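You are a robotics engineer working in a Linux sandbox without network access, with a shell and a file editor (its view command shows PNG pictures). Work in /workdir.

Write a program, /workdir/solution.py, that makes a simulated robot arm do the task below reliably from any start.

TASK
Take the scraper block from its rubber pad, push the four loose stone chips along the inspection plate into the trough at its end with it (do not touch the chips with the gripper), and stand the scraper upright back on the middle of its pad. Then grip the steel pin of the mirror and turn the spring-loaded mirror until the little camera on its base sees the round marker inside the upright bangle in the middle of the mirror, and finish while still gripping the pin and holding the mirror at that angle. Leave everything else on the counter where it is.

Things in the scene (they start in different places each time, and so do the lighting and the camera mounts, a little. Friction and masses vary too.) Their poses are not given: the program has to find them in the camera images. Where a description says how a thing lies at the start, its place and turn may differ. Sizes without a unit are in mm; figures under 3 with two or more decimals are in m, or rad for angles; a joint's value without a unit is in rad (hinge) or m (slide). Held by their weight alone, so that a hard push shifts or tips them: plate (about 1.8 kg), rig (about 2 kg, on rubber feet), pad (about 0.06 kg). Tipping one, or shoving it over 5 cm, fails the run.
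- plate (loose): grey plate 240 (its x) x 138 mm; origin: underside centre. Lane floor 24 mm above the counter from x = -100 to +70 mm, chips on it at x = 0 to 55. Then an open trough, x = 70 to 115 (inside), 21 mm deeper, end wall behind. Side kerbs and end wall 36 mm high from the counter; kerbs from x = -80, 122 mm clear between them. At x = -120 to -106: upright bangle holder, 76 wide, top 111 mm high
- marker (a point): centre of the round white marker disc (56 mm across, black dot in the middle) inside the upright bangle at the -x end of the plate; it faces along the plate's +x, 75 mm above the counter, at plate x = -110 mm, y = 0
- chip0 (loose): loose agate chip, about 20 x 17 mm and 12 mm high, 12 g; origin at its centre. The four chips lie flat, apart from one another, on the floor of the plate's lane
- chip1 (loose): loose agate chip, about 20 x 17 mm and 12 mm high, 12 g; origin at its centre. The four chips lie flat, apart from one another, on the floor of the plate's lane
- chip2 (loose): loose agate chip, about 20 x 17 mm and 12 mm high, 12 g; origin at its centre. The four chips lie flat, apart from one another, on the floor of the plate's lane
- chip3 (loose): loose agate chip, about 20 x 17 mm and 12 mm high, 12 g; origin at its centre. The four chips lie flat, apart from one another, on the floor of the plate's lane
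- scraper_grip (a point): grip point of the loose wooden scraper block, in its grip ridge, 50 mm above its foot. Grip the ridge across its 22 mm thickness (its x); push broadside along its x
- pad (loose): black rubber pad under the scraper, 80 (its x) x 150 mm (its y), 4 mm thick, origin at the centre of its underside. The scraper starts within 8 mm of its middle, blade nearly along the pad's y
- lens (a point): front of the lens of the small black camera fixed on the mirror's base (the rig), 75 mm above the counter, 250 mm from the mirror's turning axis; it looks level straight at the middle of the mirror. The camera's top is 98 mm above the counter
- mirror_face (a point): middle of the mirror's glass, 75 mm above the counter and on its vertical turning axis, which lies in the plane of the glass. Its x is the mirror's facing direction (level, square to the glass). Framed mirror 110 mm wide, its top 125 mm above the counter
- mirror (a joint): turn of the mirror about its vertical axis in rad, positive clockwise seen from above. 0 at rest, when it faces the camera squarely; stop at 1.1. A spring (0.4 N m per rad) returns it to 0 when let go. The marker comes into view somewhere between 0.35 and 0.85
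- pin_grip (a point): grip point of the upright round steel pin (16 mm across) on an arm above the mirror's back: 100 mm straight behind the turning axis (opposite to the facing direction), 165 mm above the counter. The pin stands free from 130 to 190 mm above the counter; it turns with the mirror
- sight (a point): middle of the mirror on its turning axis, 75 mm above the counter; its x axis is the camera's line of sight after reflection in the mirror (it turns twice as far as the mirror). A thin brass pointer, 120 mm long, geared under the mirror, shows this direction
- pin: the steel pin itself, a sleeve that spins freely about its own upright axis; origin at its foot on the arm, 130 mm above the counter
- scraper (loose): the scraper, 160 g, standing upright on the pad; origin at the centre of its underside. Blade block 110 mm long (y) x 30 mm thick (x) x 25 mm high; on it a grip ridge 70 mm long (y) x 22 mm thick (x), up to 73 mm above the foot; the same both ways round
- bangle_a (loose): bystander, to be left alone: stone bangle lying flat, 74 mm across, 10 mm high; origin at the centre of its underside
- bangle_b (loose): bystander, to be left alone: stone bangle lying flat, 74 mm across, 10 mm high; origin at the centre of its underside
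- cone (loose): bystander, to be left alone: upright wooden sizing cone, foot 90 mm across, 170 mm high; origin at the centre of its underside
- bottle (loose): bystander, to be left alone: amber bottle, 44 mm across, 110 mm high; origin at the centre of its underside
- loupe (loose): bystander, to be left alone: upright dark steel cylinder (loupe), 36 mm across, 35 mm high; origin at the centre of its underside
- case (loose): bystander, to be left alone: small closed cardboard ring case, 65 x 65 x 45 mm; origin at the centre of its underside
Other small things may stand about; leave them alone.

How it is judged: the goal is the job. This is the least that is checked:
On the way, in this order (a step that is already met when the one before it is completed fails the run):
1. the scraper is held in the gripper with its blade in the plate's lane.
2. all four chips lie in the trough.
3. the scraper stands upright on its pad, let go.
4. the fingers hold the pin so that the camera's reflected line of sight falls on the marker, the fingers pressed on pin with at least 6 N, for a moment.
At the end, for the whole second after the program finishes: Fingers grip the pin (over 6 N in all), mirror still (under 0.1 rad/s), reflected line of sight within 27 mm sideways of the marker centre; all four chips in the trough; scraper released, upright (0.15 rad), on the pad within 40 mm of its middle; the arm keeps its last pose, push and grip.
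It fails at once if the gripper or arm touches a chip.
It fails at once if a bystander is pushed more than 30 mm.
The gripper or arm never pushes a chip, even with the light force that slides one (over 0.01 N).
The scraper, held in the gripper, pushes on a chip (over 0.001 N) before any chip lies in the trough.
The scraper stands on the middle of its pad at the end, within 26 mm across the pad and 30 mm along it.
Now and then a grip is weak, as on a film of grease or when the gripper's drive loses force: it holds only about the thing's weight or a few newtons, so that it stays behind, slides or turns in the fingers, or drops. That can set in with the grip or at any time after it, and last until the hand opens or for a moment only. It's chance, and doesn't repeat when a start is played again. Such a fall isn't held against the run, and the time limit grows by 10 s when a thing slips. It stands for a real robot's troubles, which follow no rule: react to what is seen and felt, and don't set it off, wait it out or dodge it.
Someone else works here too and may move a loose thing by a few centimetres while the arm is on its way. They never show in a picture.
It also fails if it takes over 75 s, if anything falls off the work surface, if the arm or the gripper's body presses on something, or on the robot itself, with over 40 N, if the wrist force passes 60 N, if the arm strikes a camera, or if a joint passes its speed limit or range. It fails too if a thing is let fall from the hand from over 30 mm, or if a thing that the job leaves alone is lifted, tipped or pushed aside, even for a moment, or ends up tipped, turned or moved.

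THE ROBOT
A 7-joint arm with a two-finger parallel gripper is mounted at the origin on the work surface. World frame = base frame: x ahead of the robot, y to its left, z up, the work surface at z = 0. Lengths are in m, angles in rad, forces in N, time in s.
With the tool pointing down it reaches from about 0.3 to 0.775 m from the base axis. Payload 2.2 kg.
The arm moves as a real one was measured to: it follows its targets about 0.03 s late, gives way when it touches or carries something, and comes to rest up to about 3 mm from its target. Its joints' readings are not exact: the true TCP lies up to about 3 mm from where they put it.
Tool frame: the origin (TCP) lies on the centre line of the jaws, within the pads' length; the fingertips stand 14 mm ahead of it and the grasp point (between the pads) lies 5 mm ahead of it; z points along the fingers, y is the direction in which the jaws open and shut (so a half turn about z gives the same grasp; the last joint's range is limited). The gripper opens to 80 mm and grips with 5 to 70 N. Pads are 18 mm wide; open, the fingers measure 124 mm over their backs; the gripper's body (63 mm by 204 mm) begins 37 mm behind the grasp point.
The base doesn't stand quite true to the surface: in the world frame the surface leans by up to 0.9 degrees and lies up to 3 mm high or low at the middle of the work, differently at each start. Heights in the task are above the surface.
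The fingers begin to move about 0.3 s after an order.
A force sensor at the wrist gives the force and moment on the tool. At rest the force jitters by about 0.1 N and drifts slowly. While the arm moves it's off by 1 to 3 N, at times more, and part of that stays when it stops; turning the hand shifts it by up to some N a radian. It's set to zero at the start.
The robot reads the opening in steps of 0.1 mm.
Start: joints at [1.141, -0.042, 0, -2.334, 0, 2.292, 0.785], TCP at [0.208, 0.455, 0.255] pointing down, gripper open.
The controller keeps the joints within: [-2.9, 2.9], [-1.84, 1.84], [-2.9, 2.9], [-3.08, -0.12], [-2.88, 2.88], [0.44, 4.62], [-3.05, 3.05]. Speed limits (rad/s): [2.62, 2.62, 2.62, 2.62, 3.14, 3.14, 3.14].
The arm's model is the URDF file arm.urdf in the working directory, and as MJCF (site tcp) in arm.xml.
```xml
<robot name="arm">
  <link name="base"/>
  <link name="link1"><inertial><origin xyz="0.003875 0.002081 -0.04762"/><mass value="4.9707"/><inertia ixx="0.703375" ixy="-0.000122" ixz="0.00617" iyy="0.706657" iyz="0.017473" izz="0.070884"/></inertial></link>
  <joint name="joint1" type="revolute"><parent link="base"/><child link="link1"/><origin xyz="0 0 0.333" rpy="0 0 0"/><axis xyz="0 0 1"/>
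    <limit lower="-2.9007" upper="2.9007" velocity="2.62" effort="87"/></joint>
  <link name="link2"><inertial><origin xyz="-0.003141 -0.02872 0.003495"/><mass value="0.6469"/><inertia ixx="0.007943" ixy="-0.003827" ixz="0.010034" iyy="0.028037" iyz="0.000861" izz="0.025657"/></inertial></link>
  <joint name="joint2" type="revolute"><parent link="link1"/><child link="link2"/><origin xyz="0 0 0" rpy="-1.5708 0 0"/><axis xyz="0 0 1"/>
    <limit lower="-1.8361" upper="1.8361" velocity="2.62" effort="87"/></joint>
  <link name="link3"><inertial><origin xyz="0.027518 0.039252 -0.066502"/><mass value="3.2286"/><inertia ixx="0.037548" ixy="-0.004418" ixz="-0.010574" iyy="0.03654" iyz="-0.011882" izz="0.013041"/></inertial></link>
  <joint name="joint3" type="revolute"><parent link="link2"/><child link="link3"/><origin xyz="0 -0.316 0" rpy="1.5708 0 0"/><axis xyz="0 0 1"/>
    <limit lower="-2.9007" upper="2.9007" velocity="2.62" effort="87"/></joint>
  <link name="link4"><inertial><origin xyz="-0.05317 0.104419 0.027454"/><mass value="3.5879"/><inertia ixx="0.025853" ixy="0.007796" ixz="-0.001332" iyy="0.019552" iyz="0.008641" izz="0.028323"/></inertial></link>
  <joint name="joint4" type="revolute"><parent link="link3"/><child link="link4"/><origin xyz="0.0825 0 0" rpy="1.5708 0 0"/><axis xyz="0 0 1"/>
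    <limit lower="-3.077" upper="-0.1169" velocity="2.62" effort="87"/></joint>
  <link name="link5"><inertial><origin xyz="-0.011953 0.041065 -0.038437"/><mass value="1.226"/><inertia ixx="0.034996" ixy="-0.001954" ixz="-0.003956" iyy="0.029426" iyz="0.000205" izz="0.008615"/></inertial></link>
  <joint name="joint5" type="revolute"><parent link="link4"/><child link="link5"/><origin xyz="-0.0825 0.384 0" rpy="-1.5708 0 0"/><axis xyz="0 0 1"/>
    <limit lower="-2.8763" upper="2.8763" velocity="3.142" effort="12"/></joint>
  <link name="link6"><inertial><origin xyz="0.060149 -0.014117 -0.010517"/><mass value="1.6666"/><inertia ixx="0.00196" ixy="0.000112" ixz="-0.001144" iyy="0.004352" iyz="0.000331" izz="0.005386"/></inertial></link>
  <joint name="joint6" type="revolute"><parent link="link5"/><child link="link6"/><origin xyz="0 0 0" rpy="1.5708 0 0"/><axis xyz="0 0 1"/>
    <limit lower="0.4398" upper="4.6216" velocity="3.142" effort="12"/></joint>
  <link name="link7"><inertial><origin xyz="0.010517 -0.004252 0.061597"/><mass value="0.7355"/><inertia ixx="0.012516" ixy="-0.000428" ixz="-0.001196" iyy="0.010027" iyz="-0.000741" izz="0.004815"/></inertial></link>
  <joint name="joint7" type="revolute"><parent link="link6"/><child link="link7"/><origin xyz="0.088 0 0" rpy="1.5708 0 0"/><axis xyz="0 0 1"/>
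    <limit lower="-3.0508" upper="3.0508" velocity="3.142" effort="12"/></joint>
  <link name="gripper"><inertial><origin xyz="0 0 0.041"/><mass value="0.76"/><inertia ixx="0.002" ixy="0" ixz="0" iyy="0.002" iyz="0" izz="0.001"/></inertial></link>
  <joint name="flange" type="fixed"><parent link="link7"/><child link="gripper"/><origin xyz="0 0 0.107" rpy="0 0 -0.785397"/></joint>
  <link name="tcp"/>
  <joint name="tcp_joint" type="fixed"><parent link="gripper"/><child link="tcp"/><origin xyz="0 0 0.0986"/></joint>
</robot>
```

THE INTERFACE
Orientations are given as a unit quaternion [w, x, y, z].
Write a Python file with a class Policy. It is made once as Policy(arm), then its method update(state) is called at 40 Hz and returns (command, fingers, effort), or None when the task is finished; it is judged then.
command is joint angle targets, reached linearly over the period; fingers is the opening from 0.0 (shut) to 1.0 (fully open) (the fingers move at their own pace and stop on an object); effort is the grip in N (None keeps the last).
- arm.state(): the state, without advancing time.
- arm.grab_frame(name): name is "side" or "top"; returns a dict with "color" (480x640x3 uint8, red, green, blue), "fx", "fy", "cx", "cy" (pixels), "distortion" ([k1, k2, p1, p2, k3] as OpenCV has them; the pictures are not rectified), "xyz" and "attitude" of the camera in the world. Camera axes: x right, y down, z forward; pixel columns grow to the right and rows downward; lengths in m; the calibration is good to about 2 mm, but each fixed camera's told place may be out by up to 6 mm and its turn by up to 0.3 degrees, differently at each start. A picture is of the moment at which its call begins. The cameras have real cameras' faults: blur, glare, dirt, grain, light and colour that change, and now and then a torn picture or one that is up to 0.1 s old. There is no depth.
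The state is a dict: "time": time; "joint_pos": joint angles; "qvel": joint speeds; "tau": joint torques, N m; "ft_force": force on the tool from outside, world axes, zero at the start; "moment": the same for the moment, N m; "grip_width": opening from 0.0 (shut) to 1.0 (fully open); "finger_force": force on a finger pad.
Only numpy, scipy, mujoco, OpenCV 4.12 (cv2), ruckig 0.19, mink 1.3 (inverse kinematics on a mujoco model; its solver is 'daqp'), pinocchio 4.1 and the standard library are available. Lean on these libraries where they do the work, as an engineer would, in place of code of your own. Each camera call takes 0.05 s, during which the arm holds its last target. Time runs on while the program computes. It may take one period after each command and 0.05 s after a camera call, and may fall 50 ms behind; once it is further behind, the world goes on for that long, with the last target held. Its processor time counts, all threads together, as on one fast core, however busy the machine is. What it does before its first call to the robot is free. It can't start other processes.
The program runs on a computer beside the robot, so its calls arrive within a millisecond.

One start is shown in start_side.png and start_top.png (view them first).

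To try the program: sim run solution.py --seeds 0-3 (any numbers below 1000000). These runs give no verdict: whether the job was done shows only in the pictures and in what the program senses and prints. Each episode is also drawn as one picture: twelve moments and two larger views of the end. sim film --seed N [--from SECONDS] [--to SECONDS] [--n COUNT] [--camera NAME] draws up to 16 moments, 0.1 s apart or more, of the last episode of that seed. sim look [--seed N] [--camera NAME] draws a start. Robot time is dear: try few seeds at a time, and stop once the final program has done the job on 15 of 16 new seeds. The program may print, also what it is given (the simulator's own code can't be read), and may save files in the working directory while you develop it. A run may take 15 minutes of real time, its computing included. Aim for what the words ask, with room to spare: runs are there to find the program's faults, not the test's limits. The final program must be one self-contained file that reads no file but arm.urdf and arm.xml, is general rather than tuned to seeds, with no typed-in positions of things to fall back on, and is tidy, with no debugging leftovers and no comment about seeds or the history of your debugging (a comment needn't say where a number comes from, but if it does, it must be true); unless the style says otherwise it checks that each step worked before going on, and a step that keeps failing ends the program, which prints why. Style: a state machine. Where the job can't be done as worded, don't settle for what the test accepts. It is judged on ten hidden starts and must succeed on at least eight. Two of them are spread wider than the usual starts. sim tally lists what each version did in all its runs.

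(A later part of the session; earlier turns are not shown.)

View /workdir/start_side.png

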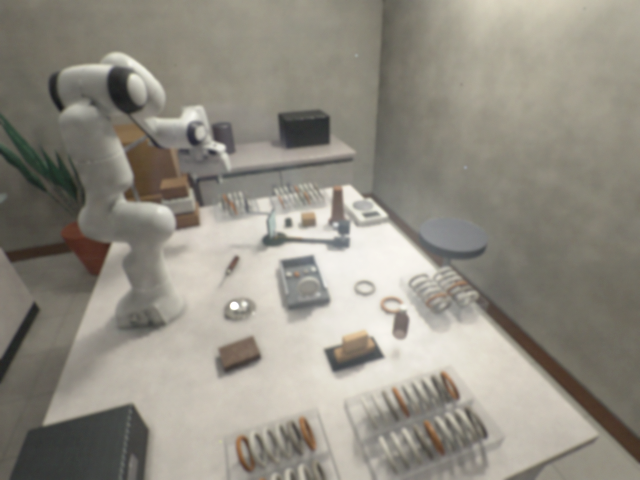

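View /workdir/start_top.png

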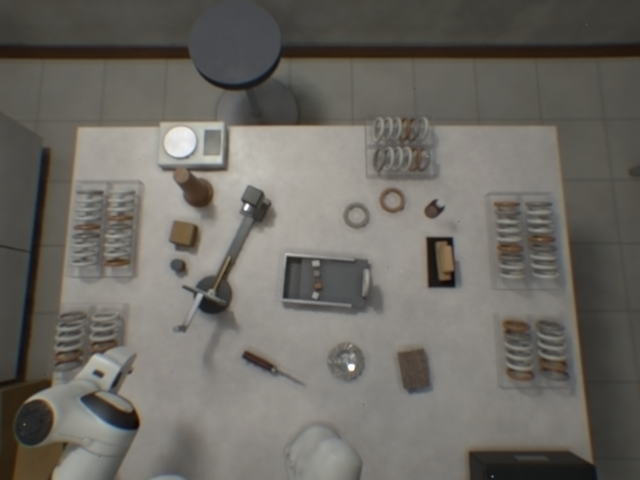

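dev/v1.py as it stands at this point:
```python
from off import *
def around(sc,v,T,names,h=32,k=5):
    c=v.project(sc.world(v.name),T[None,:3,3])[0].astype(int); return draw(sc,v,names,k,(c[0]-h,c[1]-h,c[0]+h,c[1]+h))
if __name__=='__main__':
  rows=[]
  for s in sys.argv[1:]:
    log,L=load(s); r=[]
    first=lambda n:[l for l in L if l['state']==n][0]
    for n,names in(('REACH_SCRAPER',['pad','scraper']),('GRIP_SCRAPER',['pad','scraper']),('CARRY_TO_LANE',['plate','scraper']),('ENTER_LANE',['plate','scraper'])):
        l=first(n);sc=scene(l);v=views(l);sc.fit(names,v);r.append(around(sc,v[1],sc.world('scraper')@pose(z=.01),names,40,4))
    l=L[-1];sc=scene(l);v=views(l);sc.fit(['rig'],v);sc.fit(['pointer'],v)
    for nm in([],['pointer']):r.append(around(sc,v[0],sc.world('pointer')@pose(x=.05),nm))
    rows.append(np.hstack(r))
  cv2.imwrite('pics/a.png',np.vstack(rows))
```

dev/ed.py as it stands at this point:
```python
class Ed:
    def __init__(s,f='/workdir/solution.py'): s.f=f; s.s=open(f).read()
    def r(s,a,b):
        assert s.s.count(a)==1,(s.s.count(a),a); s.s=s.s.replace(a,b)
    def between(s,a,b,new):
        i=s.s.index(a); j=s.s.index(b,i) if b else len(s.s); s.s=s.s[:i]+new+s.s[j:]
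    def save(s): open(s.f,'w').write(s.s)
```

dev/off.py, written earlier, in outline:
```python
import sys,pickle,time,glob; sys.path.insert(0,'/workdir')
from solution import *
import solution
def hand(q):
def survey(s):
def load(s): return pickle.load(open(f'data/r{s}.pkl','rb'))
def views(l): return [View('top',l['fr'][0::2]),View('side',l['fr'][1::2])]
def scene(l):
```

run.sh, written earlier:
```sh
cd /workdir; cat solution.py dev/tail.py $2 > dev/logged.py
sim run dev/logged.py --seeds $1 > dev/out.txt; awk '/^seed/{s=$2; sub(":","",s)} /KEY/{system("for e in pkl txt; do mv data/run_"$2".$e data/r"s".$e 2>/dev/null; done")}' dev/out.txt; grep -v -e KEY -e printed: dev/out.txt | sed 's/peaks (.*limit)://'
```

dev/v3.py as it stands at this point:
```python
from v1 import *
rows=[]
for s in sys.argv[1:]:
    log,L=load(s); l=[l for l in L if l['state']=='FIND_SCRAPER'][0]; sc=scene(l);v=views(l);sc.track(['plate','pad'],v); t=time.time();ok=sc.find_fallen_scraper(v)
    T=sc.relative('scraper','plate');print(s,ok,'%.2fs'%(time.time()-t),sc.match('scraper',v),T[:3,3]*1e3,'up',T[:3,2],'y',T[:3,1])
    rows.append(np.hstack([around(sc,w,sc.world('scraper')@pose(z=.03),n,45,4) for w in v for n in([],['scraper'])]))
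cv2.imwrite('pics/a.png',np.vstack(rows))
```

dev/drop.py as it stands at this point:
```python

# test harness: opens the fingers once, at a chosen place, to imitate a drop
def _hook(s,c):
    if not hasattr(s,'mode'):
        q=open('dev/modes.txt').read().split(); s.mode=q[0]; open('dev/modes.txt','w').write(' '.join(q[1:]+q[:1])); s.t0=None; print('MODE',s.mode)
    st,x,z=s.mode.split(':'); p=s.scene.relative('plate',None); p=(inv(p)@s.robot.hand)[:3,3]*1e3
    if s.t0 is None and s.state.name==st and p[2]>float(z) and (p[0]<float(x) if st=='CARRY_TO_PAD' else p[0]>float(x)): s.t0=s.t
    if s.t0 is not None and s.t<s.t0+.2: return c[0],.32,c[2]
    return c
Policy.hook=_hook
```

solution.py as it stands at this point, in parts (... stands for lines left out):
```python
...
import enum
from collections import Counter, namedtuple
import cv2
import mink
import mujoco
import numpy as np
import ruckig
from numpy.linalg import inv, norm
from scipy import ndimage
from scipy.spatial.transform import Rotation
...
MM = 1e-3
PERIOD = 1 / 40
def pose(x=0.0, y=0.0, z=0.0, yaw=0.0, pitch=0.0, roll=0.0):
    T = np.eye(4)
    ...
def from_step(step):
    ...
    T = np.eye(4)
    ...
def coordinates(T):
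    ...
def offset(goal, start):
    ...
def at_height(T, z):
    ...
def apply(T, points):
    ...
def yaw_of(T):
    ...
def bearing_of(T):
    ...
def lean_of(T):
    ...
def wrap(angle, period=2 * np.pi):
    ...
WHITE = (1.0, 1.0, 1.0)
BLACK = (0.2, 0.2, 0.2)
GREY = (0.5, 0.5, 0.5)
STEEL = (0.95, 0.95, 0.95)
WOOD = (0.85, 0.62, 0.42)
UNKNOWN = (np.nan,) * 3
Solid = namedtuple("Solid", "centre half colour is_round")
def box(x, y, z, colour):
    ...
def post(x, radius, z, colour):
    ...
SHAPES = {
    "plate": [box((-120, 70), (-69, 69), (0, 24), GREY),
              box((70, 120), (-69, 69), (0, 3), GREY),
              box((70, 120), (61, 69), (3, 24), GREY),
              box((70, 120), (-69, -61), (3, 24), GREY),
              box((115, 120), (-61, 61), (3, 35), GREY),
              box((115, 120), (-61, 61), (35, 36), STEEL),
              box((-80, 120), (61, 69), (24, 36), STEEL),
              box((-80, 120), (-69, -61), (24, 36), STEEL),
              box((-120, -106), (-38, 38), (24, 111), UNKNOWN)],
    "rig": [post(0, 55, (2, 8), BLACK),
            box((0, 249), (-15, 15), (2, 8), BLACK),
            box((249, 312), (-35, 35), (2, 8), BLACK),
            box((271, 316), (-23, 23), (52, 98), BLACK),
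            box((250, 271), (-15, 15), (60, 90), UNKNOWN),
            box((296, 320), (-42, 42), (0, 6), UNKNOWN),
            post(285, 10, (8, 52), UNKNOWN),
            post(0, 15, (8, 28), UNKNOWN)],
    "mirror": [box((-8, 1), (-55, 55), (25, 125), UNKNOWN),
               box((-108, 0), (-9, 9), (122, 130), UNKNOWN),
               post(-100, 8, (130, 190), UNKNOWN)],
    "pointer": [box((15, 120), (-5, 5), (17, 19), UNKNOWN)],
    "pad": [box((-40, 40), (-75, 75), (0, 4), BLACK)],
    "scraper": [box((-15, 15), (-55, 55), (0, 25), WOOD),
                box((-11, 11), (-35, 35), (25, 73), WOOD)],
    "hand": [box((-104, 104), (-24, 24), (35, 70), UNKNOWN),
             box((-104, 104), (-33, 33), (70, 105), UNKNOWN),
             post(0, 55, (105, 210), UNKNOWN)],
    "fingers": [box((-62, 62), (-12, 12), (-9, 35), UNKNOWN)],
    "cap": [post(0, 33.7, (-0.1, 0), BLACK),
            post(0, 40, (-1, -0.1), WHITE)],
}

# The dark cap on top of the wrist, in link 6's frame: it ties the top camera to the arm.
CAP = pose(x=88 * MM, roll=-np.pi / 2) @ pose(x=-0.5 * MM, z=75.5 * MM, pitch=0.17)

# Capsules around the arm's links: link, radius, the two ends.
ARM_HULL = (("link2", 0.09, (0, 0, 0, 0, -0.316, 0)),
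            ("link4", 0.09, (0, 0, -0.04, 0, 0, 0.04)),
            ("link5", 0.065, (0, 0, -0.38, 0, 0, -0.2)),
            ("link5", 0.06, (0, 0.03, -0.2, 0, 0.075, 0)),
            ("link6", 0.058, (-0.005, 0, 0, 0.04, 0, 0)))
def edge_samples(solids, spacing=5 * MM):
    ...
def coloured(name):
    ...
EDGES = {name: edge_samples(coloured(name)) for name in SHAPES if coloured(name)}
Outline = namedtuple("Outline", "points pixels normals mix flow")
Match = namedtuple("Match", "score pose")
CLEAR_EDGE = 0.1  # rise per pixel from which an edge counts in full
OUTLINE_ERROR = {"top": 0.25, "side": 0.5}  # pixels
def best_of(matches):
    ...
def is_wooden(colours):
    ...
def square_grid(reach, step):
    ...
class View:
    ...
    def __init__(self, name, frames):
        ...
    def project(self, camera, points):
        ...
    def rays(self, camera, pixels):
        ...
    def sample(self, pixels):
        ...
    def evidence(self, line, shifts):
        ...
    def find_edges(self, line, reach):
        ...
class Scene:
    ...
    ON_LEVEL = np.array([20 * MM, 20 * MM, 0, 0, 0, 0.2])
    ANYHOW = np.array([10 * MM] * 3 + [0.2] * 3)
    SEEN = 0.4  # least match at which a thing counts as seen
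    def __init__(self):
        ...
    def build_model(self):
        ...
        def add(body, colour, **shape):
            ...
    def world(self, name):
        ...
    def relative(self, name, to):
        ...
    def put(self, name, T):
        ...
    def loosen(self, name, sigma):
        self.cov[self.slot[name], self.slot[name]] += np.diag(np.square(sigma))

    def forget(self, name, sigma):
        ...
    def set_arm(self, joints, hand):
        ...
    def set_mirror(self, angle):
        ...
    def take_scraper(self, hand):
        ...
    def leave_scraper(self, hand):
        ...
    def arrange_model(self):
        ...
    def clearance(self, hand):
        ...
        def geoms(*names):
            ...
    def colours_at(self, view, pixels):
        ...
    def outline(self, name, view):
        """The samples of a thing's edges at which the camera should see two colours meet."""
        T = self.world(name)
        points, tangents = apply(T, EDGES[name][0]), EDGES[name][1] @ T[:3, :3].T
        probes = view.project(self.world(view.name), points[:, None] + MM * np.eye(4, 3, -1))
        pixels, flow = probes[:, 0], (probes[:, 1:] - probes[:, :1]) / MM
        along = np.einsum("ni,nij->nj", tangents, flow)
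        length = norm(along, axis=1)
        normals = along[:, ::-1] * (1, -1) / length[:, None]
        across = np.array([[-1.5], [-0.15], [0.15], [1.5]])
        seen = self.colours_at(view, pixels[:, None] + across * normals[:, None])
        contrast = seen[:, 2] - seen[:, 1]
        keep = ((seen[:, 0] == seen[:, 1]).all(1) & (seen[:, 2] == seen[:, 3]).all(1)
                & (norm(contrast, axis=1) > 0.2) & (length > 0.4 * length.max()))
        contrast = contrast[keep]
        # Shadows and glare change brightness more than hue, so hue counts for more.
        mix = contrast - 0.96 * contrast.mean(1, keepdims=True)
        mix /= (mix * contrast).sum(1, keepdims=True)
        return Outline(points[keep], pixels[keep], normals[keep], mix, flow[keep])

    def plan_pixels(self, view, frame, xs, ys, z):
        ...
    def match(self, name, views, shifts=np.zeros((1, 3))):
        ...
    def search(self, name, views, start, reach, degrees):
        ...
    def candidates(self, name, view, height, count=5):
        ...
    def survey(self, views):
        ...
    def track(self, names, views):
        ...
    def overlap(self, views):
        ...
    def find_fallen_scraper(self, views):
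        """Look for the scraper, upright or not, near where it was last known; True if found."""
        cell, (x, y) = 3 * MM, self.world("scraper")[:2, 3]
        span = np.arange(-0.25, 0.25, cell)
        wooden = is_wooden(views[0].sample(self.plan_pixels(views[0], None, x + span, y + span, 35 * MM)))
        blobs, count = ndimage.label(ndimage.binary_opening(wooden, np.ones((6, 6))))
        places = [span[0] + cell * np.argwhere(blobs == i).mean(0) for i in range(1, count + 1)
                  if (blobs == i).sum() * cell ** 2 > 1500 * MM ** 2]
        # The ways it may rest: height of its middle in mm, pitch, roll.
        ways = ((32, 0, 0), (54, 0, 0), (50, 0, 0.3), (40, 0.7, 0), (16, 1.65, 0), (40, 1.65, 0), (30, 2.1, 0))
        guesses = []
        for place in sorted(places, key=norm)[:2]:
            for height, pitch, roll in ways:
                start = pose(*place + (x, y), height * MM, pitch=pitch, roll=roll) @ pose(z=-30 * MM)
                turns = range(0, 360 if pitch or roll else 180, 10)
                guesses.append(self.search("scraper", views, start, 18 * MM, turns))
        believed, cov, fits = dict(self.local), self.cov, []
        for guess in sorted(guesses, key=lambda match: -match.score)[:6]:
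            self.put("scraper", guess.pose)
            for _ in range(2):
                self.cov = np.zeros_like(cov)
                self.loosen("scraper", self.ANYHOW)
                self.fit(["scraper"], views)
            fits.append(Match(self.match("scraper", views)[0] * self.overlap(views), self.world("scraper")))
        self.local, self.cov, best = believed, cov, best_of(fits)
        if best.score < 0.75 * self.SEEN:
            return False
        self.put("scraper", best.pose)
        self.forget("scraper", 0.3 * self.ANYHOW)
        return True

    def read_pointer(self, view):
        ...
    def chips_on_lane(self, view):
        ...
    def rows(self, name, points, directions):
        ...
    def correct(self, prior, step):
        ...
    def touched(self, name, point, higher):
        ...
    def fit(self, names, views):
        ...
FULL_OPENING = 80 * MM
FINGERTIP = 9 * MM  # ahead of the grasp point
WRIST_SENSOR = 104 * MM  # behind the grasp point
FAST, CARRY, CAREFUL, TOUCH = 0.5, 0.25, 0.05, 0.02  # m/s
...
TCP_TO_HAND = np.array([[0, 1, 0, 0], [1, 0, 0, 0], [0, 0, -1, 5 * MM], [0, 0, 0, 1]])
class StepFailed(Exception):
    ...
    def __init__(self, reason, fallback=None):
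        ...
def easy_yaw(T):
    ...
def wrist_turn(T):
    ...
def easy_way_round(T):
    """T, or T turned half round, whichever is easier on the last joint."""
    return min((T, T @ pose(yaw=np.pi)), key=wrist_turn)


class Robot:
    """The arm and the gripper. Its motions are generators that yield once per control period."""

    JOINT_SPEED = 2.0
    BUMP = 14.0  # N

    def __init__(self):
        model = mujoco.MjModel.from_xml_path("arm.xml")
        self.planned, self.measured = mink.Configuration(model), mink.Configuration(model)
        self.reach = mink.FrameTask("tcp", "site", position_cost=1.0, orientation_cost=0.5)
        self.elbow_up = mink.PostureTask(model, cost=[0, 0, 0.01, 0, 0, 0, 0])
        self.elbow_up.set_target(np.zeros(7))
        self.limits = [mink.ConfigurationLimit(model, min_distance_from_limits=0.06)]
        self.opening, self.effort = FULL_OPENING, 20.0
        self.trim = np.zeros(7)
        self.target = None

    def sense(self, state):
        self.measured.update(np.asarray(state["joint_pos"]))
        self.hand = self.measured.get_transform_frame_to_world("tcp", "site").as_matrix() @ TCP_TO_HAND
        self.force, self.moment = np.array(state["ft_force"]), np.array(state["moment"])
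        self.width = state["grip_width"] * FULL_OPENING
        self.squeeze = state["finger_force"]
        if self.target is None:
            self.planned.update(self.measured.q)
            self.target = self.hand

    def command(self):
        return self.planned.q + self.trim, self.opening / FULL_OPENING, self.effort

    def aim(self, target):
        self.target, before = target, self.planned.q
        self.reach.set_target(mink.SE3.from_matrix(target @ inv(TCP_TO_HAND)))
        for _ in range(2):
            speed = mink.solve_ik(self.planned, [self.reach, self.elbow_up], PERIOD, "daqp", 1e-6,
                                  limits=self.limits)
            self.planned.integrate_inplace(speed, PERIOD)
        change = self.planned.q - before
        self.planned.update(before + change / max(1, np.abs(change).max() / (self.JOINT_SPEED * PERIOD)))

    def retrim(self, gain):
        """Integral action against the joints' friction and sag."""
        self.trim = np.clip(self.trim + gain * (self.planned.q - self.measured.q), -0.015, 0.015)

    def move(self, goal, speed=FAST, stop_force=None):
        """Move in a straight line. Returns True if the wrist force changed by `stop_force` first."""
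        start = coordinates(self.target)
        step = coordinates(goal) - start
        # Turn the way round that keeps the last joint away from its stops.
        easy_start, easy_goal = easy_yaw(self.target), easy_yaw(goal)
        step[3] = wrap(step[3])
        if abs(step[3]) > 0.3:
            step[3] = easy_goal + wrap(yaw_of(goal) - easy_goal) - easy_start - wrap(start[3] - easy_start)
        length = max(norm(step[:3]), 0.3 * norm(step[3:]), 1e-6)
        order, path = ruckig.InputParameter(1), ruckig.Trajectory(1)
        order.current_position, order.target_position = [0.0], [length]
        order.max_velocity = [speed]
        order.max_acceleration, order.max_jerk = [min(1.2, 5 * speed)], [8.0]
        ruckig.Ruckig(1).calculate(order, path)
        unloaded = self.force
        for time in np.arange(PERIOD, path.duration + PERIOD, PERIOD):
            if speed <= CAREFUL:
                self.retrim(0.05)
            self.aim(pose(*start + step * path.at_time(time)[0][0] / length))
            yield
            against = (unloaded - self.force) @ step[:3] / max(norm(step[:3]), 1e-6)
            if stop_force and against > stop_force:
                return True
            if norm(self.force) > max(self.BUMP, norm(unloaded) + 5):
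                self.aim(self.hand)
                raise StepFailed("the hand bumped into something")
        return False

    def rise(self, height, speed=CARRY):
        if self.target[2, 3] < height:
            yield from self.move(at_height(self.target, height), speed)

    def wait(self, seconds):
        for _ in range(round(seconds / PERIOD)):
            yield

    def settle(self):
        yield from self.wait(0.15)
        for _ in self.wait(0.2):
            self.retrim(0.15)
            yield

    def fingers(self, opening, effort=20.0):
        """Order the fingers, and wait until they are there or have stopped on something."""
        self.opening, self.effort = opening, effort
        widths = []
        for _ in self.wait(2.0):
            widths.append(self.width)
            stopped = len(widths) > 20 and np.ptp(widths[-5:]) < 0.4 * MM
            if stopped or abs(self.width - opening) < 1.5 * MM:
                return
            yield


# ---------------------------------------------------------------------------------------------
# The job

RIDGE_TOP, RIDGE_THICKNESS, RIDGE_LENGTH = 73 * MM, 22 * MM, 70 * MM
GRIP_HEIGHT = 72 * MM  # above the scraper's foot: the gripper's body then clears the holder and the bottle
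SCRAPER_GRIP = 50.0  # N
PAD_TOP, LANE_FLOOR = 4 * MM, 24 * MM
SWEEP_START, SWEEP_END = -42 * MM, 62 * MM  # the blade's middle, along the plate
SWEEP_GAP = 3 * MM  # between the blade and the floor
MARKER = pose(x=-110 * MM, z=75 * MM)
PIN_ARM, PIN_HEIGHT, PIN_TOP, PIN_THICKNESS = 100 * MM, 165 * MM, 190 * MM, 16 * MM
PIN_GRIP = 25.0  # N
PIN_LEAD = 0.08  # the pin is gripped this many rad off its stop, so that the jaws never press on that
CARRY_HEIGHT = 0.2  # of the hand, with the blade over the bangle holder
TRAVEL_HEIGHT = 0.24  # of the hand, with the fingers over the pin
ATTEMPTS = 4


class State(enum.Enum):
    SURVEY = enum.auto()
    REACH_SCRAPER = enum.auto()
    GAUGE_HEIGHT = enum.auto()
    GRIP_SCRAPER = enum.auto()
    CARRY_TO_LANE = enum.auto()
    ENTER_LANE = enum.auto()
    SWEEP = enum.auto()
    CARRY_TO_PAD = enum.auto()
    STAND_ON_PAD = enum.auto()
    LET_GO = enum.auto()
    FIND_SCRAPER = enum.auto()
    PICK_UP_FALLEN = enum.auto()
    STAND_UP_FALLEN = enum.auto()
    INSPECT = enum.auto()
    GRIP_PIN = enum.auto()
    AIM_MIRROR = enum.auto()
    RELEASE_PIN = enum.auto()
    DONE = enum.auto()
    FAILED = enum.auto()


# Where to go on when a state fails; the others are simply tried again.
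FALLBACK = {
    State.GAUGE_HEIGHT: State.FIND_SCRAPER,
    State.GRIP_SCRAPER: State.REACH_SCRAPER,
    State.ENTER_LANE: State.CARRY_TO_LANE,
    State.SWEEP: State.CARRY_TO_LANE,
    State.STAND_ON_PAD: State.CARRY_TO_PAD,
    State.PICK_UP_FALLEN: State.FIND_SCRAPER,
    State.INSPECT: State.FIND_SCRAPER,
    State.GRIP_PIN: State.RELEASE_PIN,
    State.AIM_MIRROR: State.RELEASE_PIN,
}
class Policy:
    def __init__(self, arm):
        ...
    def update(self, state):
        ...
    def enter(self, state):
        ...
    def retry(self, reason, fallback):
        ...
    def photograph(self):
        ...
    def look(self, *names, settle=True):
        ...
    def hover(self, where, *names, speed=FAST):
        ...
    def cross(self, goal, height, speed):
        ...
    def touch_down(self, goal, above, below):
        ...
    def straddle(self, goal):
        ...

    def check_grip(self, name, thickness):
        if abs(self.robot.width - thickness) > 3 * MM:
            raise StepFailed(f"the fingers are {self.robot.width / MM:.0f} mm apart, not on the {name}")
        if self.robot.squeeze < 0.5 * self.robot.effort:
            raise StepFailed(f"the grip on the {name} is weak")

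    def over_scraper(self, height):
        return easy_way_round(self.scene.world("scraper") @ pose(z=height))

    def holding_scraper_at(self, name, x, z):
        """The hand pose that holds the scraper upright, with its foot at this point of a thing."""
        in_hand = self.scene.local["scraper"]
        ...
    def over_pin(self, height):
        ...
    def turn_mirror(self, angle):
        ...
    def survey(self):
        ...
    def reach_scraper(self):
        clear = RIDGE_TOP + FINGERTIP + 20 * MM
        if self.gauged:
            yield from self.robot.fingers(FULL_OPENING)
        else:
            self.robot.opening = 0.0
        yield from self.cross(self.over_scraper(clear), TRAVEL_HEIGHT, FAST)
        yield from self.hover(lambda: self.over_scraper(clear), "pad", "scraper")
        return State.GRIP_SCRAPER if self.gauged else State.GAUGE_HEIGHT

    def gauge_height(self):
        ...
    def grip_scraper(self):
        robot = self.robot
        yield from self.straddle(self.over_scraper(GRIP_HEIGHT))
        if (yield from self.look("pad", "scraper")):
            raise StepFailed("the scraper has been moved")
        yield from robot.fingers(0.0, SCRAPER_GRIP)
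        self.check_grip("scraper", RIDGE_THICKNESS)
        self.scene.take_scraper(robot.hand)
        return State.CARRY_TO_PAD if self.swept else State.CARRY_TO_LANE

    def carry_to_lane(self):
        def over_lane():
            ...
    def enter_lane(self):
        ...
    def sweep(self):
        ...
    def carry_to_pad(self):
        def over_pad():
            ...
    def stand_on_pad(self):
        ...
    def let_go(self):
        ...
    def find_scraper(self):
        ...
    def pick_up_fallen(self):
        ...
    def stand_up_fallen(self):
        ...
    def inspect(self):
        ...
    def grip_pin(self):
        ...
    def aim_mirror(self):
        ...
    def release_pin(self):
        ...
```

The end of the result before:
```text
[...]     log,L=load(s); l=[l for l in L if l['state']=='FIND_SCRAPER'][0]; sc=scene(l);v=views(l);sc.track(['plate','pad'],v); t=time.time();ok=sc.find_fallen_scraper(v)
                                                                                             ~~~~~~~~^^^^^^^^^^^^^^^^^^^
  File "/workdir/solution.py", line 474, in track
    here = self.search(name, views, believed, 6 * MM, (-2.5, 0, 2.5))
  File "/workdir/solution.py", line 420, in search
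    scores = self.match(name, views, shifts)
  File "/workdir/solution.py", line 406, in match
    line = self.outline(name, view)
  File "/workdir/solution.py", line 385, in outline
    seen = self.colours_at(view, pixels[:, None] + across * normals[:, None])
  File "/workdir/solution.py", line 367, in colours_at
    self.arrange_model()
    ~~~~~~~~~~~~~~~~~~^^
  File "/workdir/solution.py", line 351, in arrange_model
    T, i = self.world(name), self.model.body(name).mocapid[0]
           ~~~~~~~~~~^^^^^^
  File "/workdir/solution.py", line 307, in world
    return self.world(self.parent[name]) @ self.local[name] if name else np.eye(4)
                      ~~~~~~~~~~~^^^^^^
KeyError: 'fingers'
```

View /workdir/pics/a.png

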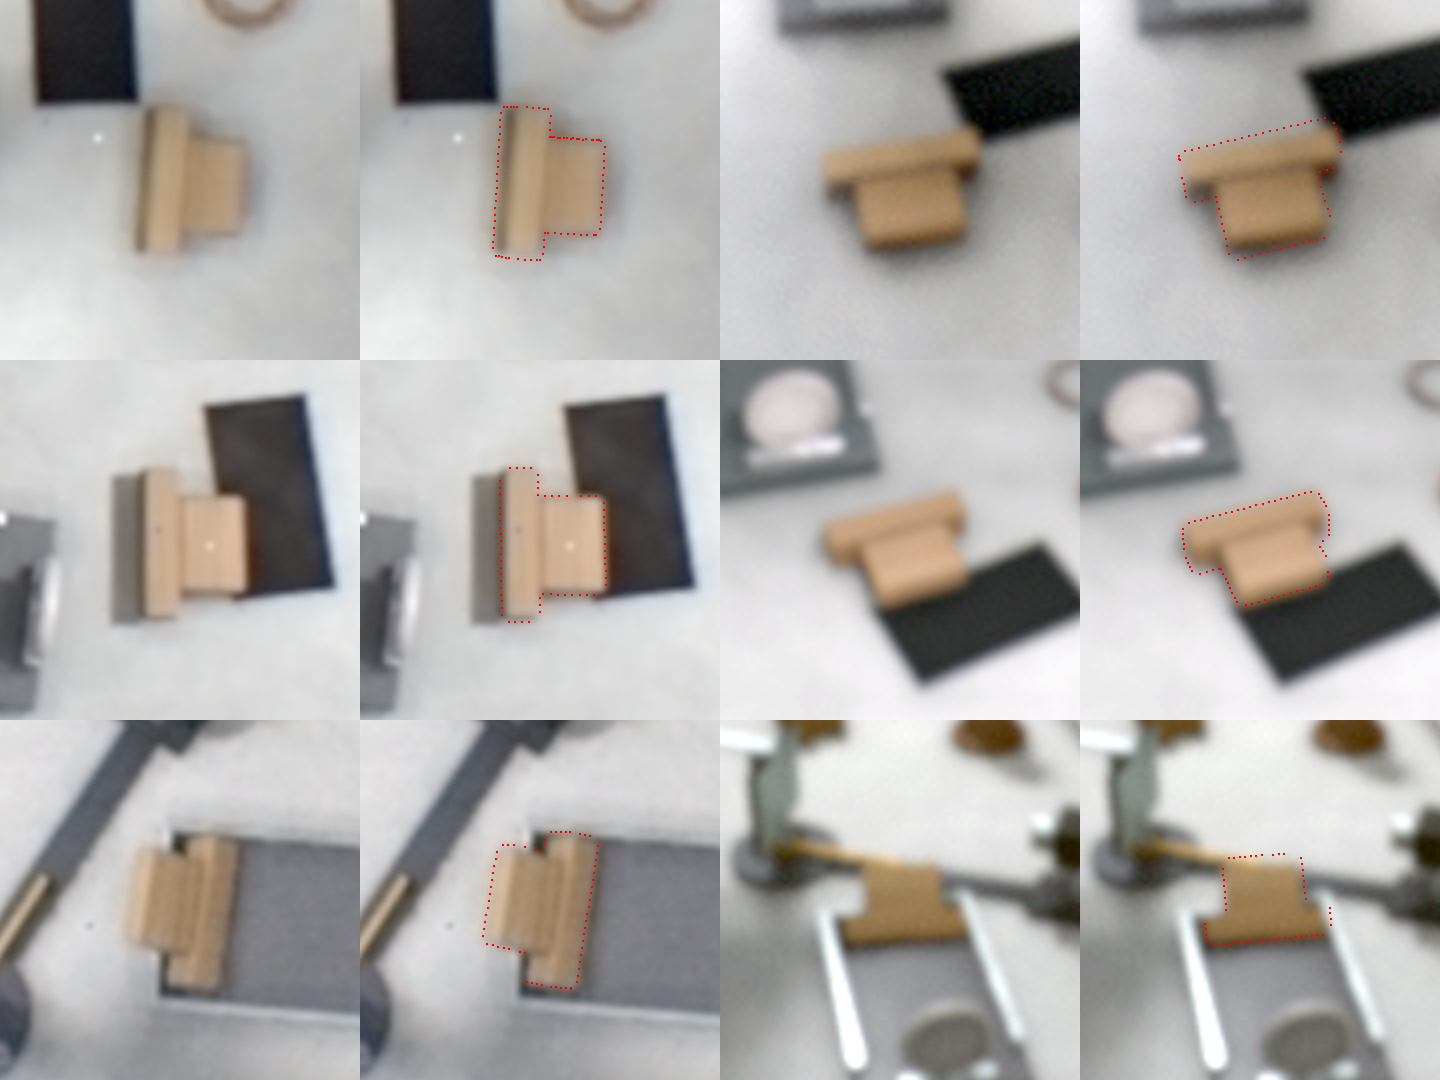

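```bash
cd /workdir; export OPENBLAS_NUM_THREADS=1; cat > dev/c6.py <<'E'
from v1 import *
import types
src=open('solution.py').read()
S=[load(s) for s in (0,1,2,3,4,5,6,7,8,11)]
I=[]
for expr in("0.96","0.85","0.6","np.where((seen[keep]==BLACK).all(2).any(1),0.6,0.96)[:,None]","np.where((seen[keep]==BLACK).all(2).any(1),0.96,0.85)[:,None]"):
  for pw in('1.5','1.0'):
    m=types.ModuleType('m');exec(src.replace("contrast - 0.96","contrast - "+expr).replace("** 1.5","** "+pw),m.__dict__);o=[]
    for log,L in S:
        l=[l for l in L if l['state']=='INSPECT'][0];v=views(l);h=[h for nm,st,h,g in log if nm=='LET_GO'][-20];r=[]
        for w in v:
            w.__class__=m.View;sc=scene(l);sc.__class__=m.Scene;sc.cov[:]=0;sc.local['scraper'][2,3]=.004;sc.loosen('scraper',sc.ON_LEVEL);sc.fit(['scraper'],[w]);r+=list((inv(h)@sc.world('scraper'))[:2,3]*1e3)
            if expr=="0.96" and pw=='1.5': I.append(around(sc,w,sc.world('scraper')@pose(z=.03),['scraper'],32,5))
        o.append(r)
    o=np.array(o);print(expr[-22:],pw,'mean',o.mean(0),'sd',o.std(0),'last',o[-1])
cv2.imwrite('pics/a.png',np.vstack([np.hstack(I[k::2][-6:]) for k in(0,1)]))
E
python3 dev/c6.py
```

View /workdir/pics/a.png

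```text
0.96 1.5 mean [ 1.14 -0.43 -0.54 -0.13] sd [2.46 0.55 1.9  1.52] last [8.22 0.18 3.79 0.18]
0.96 1.0 mean [ 1.05 -0.66  1.64 -1.13] sd [2.51 0.8  1.87 1.19] last [ 8.18 -0.43  6.46 -0.93]
0.85 1.5 mean [ 0.69 -0.36 -0.98 -0.1 ] sd [2.45 0.52 2.07 1.46] last [ 7.76  0.18  4.12 -0.07]
0.85 1.0 mean [ 0.61 -0.48  0.92 -0.92] sd [2.63 0.64 1.66 1.36] last [ 8.24 -0.21  5.16 -0.99]
0.6 1.5 mean [ 0.43 -0.34 -0.98 -0.3 ] sd [2.54 0.51 2.39 1.09] last [ 7.57  0.22  4.61 -0.51]
0.6 1.0 mean [ 0.44 -0.38  0.22 -0.61] sd [2.63 0.58 1.58 1.46] last [ 8.04 -0.13  4.22 -0.91]
y(1),0.6,0.96)[:,None] 1.5 mean [ 0.45 -0.34 -1.14 -0.22] sd [2.58 0.52 2.14 1.31] last [ 7.72  0.25  4.51 -0.52]
y(1),0.6,0.96)[:,None] 1.0 mean [ 0.51 -0.38  0.17 -0.67] sd [2.82 0.58 1.54 1.5 ] last [ 8.72 -0.13  4.16 -0.92]
(1),0.96,0.85)[:,None] 1.5 mean [ 1.19 -0.44 -0.55 -0.16] sd [2.47 0.55 1.95 1.44] last [8.16 0.13 3.8  0.15]
(1),0.96,0.85)[:,None] 1.0 mean [ 1.13 -0.68  1.67 -1.  ] sd [2.54 0.8  1.89 1.38] last [ 8.11 -0.45  6.48 -0.94]
```

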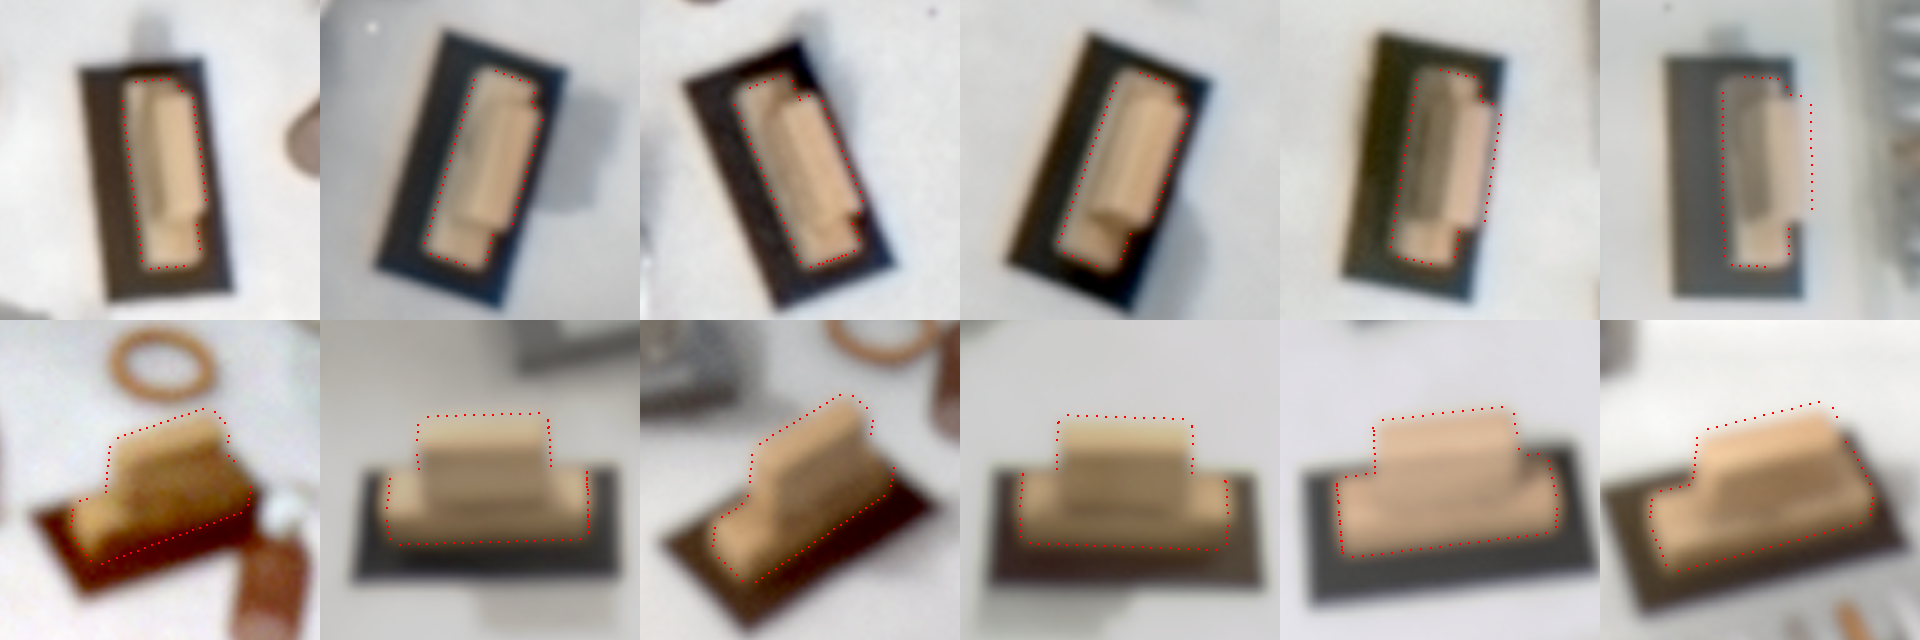

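```bash
cd /workdir; export OPENBLAS_NUM_THREADS=1; python3 - <<'E'
import sys; sys.path.insert(0,'dev')
from ed import Ed
e=Ed()
e.r("contrast - 0.96 *","contrast - 0.92 *")
e.r("pose(x=-0.5 * MM, z=75.5 * MM, pitch=0.17)","pose(z=75.5 * MM, pitch=0.17)")
e.r('''        self.cov[self.slot[name], self.slot[name]] += np.diag(np.square(sigma))
''','''        """Add uncertainty to a frame: standard deviations along and about its parent's axes."""
        spread = np.kron(np.eye(2), self.local[name][:3, :3].T) * sigma
        self.cov[self.slot[name], self.slot[name]] += spread @ spread.T
''')
e.between("        # The ways it may rest","        self.local, self.cov, best =",'''        # The ways it may rest: height of its middle in mm, pitch, roll, and how far these may be out.
        ways = ((32, 0, 0, 0.15), (54, 0, 0, 0.1), (15, 1.63, 0, 0.15), (38, 1.63, 0, 0.2),
                (50, 0, 0.3, 1), (40, 0.7, 0, 1), (30, 1.6, 0, 1), (30, 2.1, 0, 1))
        guesses = []
        for place in sorted(places, key=norm)[:2]:
            spot = apply(inv(self.world("counter")), [*place + (x, y), 0])[:2]
            for height, pitch, roll, doubt in ways:
                start = self.world("counter") @ pose(*spot, height * MM, 0, pitch, roll) @ pose(z=-30 * MM)
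                turns = range(0, 360 if pitch or roll else 180, 10)
                guesses.append((self.search("scraper", views, start, 18 * MM, turns), doubt))
        believed, cov, fits = dict(self.local), self.cov, []
        for guess, doubt in sorted(guesses, key=lambda pair: -pair[0].score)[:6]:
            self.put("scraper", guess.pose)
            for _ in range(2):
                self.cov = np.zeros_like(cov)
                self.loosen("scraper", np.maximum(self.ON_LEVEL, doubt * self.ANYHOW))
                self.fit(["scraper"], views)
            score = self.match("scraper", views)[0] * self.overlap(views) * (1 - 0.12 * doubt)
            fits.append(Match(score, self.world("scraper")))
''')
e.r('''        if (yield from self.look("pad", "scraper")):
            raise StepFailed("the scraper has been moved")
''','''        yield from self.check_scraper_unmoved()
''')
e.r('''        yield from self.hover(lambda: self.over_scraper(clear), "pad", "scraper")
''','''        yield from self.robot.move(self.over_scraper(clear))
        yield from self.check_scraper_unmoved()
''')
e.r('''    def over_scraper(self''','''    def check_scraper_unmoved(self):
        """Under the arm only the side camera sees it: well enough to notice a move, not to grip by."""
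        if (yield from self.look("pad", "scraper")):
            raise StepFailed("the scraper has been moved", State.FIND_SCRAPER)

    def over_scraper(self''')
e.save()
from off import *
log,L=load(11)
for i,(n,st,h,g) in enumerate(log):
    if (n in('SWEEP','CARRY_TO_PAD') and i%12==0) or (n in('STAND_ON_PAD','LET_GO') and i%6==0): print(n,'%.2f w%.1f f%.0f'%(st['time'],st['grip_width']*80,st['finger_force']),st['ft_force'],h[:3,3]*1e3)
E
grep -A1 -E "INSPECT|_PAD" data/r11.txt;  python3 dev/v3.py d10 d12 d13
echo "CARRY_TO_LANE:-195:180 CARRY_TO_PAD:-45:180 CARRY_TO_LANE:-125:180" > dev/modes.txt; for s in 10 12 13; do bash dev/run.sh $s dev/drop.py; done
```

```text
SWEEP 16.50 w21.5 f49 [-0.1   0.02 -1.1 ] [ 453.6  -238.1    97.01]
SWEEP 16.80 w21.5 f49 [-0.41  0.24 -1.73] [ 455.67 -225.26   97.09]
SWEEP 17.10 w21.5 f49 [-0.73 -0.41 -1.58] [ 457.77 -211.18   96.84]
SWEEP 17.40 w21.5 f49 [-0.62 -0.02 -1.11] [ 460.47 -195.76   97.03]
SWEEP 17.70 w21.5 f49 [-0.14 -0.41 -1.19] [ 463.15 -180.67   96.96]
SWEEP 18.00 w24.8 f0 [-0.41 -0.29 -0.07] [ 465.92 -165.96   97.25]
SWEEP 18.30 w21.4 f49 [-0.84 -1.15  1.85] [ 468.49 -152.02   97.82]
SWEEP 18.60 w21.3 f50 [-0.87 -0.43  3.13] [ 471.   -137.05   97.69]
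CARRY_TO_PAD 18.90 w21.3 f50 [-0.18  0.61 -0.67] [ 471.49 -133.86   97.72]
CARRY_TO_PAD 19.20 w21.3 f50 [-0.57  0.77 -0.25] [ 472.06 -134.59  150.34]
CARRY_TO_PAD 19.50 w21.3 f50 [-0.26  0.49  0.2 ] [ 469.97 -134.14  201.07]
CARRY_TO_PAD 19.80 w21.3 f50 [-0.01  3.1  -1.73] [ 472.16 -142.73  199.53]
CARRY_TO_PAD 20.10 w21.3 f50 [-0.49 -0.61 -2.45] [ 490.47 -218.51  198.2 ]
CARRY_TO_PAD 20.40 w21.3 f50 [-0.09 -0.91 -0.43] [ 509.2  -289.54  198.95]
CARRY_TO_PAD 20.70 w21.3 f50 [-0.57  0.44 -1.86] [ 528.49 -361.27  198.84]
CARRY_TO_PAD 21.00 w21.3 f50 [-0.57 -1.91 -0.64] [ 545.75 -427.65  197.95]
CARRY_TO_PAD 21.30 w21.3 f50 [0.57 0.24 0.16] [ 549.9  -430.78  197.65]
CARRY_TO_PAD 21.60 w21.3 f50 [-0.02 -0.53 -2.81] [ 548.01 -430.05  136.1 ]
CARRY_TO_PAD 21.90 w21.3 f50 [-1.16  1.   -2.36] [ 548.6  -430.41   92.34]
CARRY_TO_PAD 22.20 w21.3 f50 [-0.19  0.42 -0.67] [ 548.76 -431.69   95.67]
STAND_ON_PAD 22.95 w21.3 f50 [-0.09  0.5  -1.14] [ 548.2  -432.99   96.45]
STAND_ON_PAD 23.10 w21.3 f50 [-0.2   0.05 -0.79] [ 547.71 -432.65   94.49]
STAND_ON_PAD 23.25 w21.3 f50 [-0.16 -0.05 -1.06] [ 547.74 -432.74   85.64]
LET_GO 23.40 w21.7 f20 [-0.58  0.6  -1.34] [ 548.13 -433.77   80.51]
LET_GO 23.55 w21.7 f20 [-0.35  0.68 -1.6 ] [ 548.89 -433.87   81.16]
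LET_GO 23.70 w22.5 f0 [-0.5   0.84 -0.32] [ 548.95 -433.8    81.16]
LET_GO 23.85 w34.8 f0 [-0.63  0.6  -0.11] [ 549.06 -433.93   81.33]
LET_GO 24.00 w49.6 f0 [-0.79  0.6  -0.02] [ 549.05 -433.93   81.33]
LET_GO 24.15 w64.6 f0 [-0.56  0.51  0.14] [ 549.06 -433.93   81.34]
LET_GO 24.30 w78.0 f0 [-0.55  0.55  0.22] [ 549.06 -433.93   81.33]
18.8 CARRY_TO_PAD
22.8   look False plate [-40.4 -196.5 -0.0 y1.401 l0.000] d[-1.   0.3 -0. ] m0.83 pad [48.1 -433.3 0.0 y1.547 l0.000] d[-0.2  0.1  0. ] m0.97 cap [ 0.  -0.7 -0.1]
22.9 STAND_ON_PAD
23.4   touch 3.6
--
24.3 INSPECT
28.4   look False rig [-9.9 114.4 0.0 y-0.537 l0.000] d[ 0.8  0.1 -0. ] m0.92 plate [-40.2 -196.6 -0.0 y1.399 l0.000] d[ 0.2 -0.1 -0. ] m0.82 pad [47.9 -433.5 0.0 y1.547 l0.000] d[-0.2 -0.2  0. ] m0.95 scraper [48.0 -440.0 7.2 y1.552 l0.006] d[ 0.5 -6.4 -0.5] m0.73 cap [-1.5  0.  -0.2]
d10 True 0.66s [0.68] [-257.79  -11.57   10.71] up [-0.78 -0.03  0.62] y [ 0.05 -1.    0.02]
d12 True 0.66s [0.79] [-183.6   -61.7    19.63] up [-0.97 -0.13 -0.22] y [ 0.14 -0.99 -0.03]
d13 True 0.74s [0.81] [80.13 -3.42 27.04] up [ 0.71 -0.05  0.7 ] y [0.06 1.   0.  ]
seed 10: ran (67.91 s, 4.41 s of it while the program computed)
   {'wrist_N': 4.99, 'joint_speed': 0.69}
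    MODE CARRY_TO_LANE:-195:180
    10.8 CARRY_TO_LANE: the scraper slipped out of the fingers; trying again
    Done: the pointer aims 10 mm from the marker's centre.
seed 10 drawn, picture: /workdir/pics/film_38_10.png
1 run
seed 12: ran (79.68 s, 6.28 s of it while the program computed)
   {'wrist_N': 6.48, 'joint_speed': 0.83}
    MODE CARRY_TO_PAD:-45:180
    9.8 CARRY_TO_LANE: the scraper slipped out of the fingers; trying again
    33.2 CARRY_TO_PAD: the scraper slipped out of the fingers; trying again
    41.9 GAUGE_HEIGHT: nothing was felt where the surface should be; trying again
    50.7 PICK_UP_FALLEN: the fingers are 44 mm apart, not on the scraper; trying again
    60.5 GAUGE_HEIGHT: nothing was felt where the surface should be; trying again
    69.3 GAUGE_HEIGHT: nothing was felt where the surface should be; trying again
    78.3 GAUGE_HEIGHT: nothing was felt where the surface should be; giving up
seed 12 drawn, picture: /workdir/pics/film_39_12.png
1 run
seed 13: ran (27.59 s, 4.34 s of it while the program computed)
   {'wrist_N': 8.24, 'joint_speed': 0.57}; upsets: ['rig was moved 32 mm at 13.2 s']
    MODE CARRY_TO_LANE:-125:180
    11.9 CARRY_TO_LANE: the scraper slipped out of the fingers; trying again
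    15.5 PICK_UP_FALLEN: there is no room for the gripper where the scraper lies; trying again
    20.6 PICK_UP_FALLEN: the gripper landed on something; trying again
    24.5 PICK_UP_FALLEN: there is no room for the gripper where the scraper lies; trying again
    26.3 PICK_UP_FALLEN: there is no room for the gripper where the scraper lies; giving up
seed 13 drawn, picture: /workdir/pics/film_40_13.png
1 run
```

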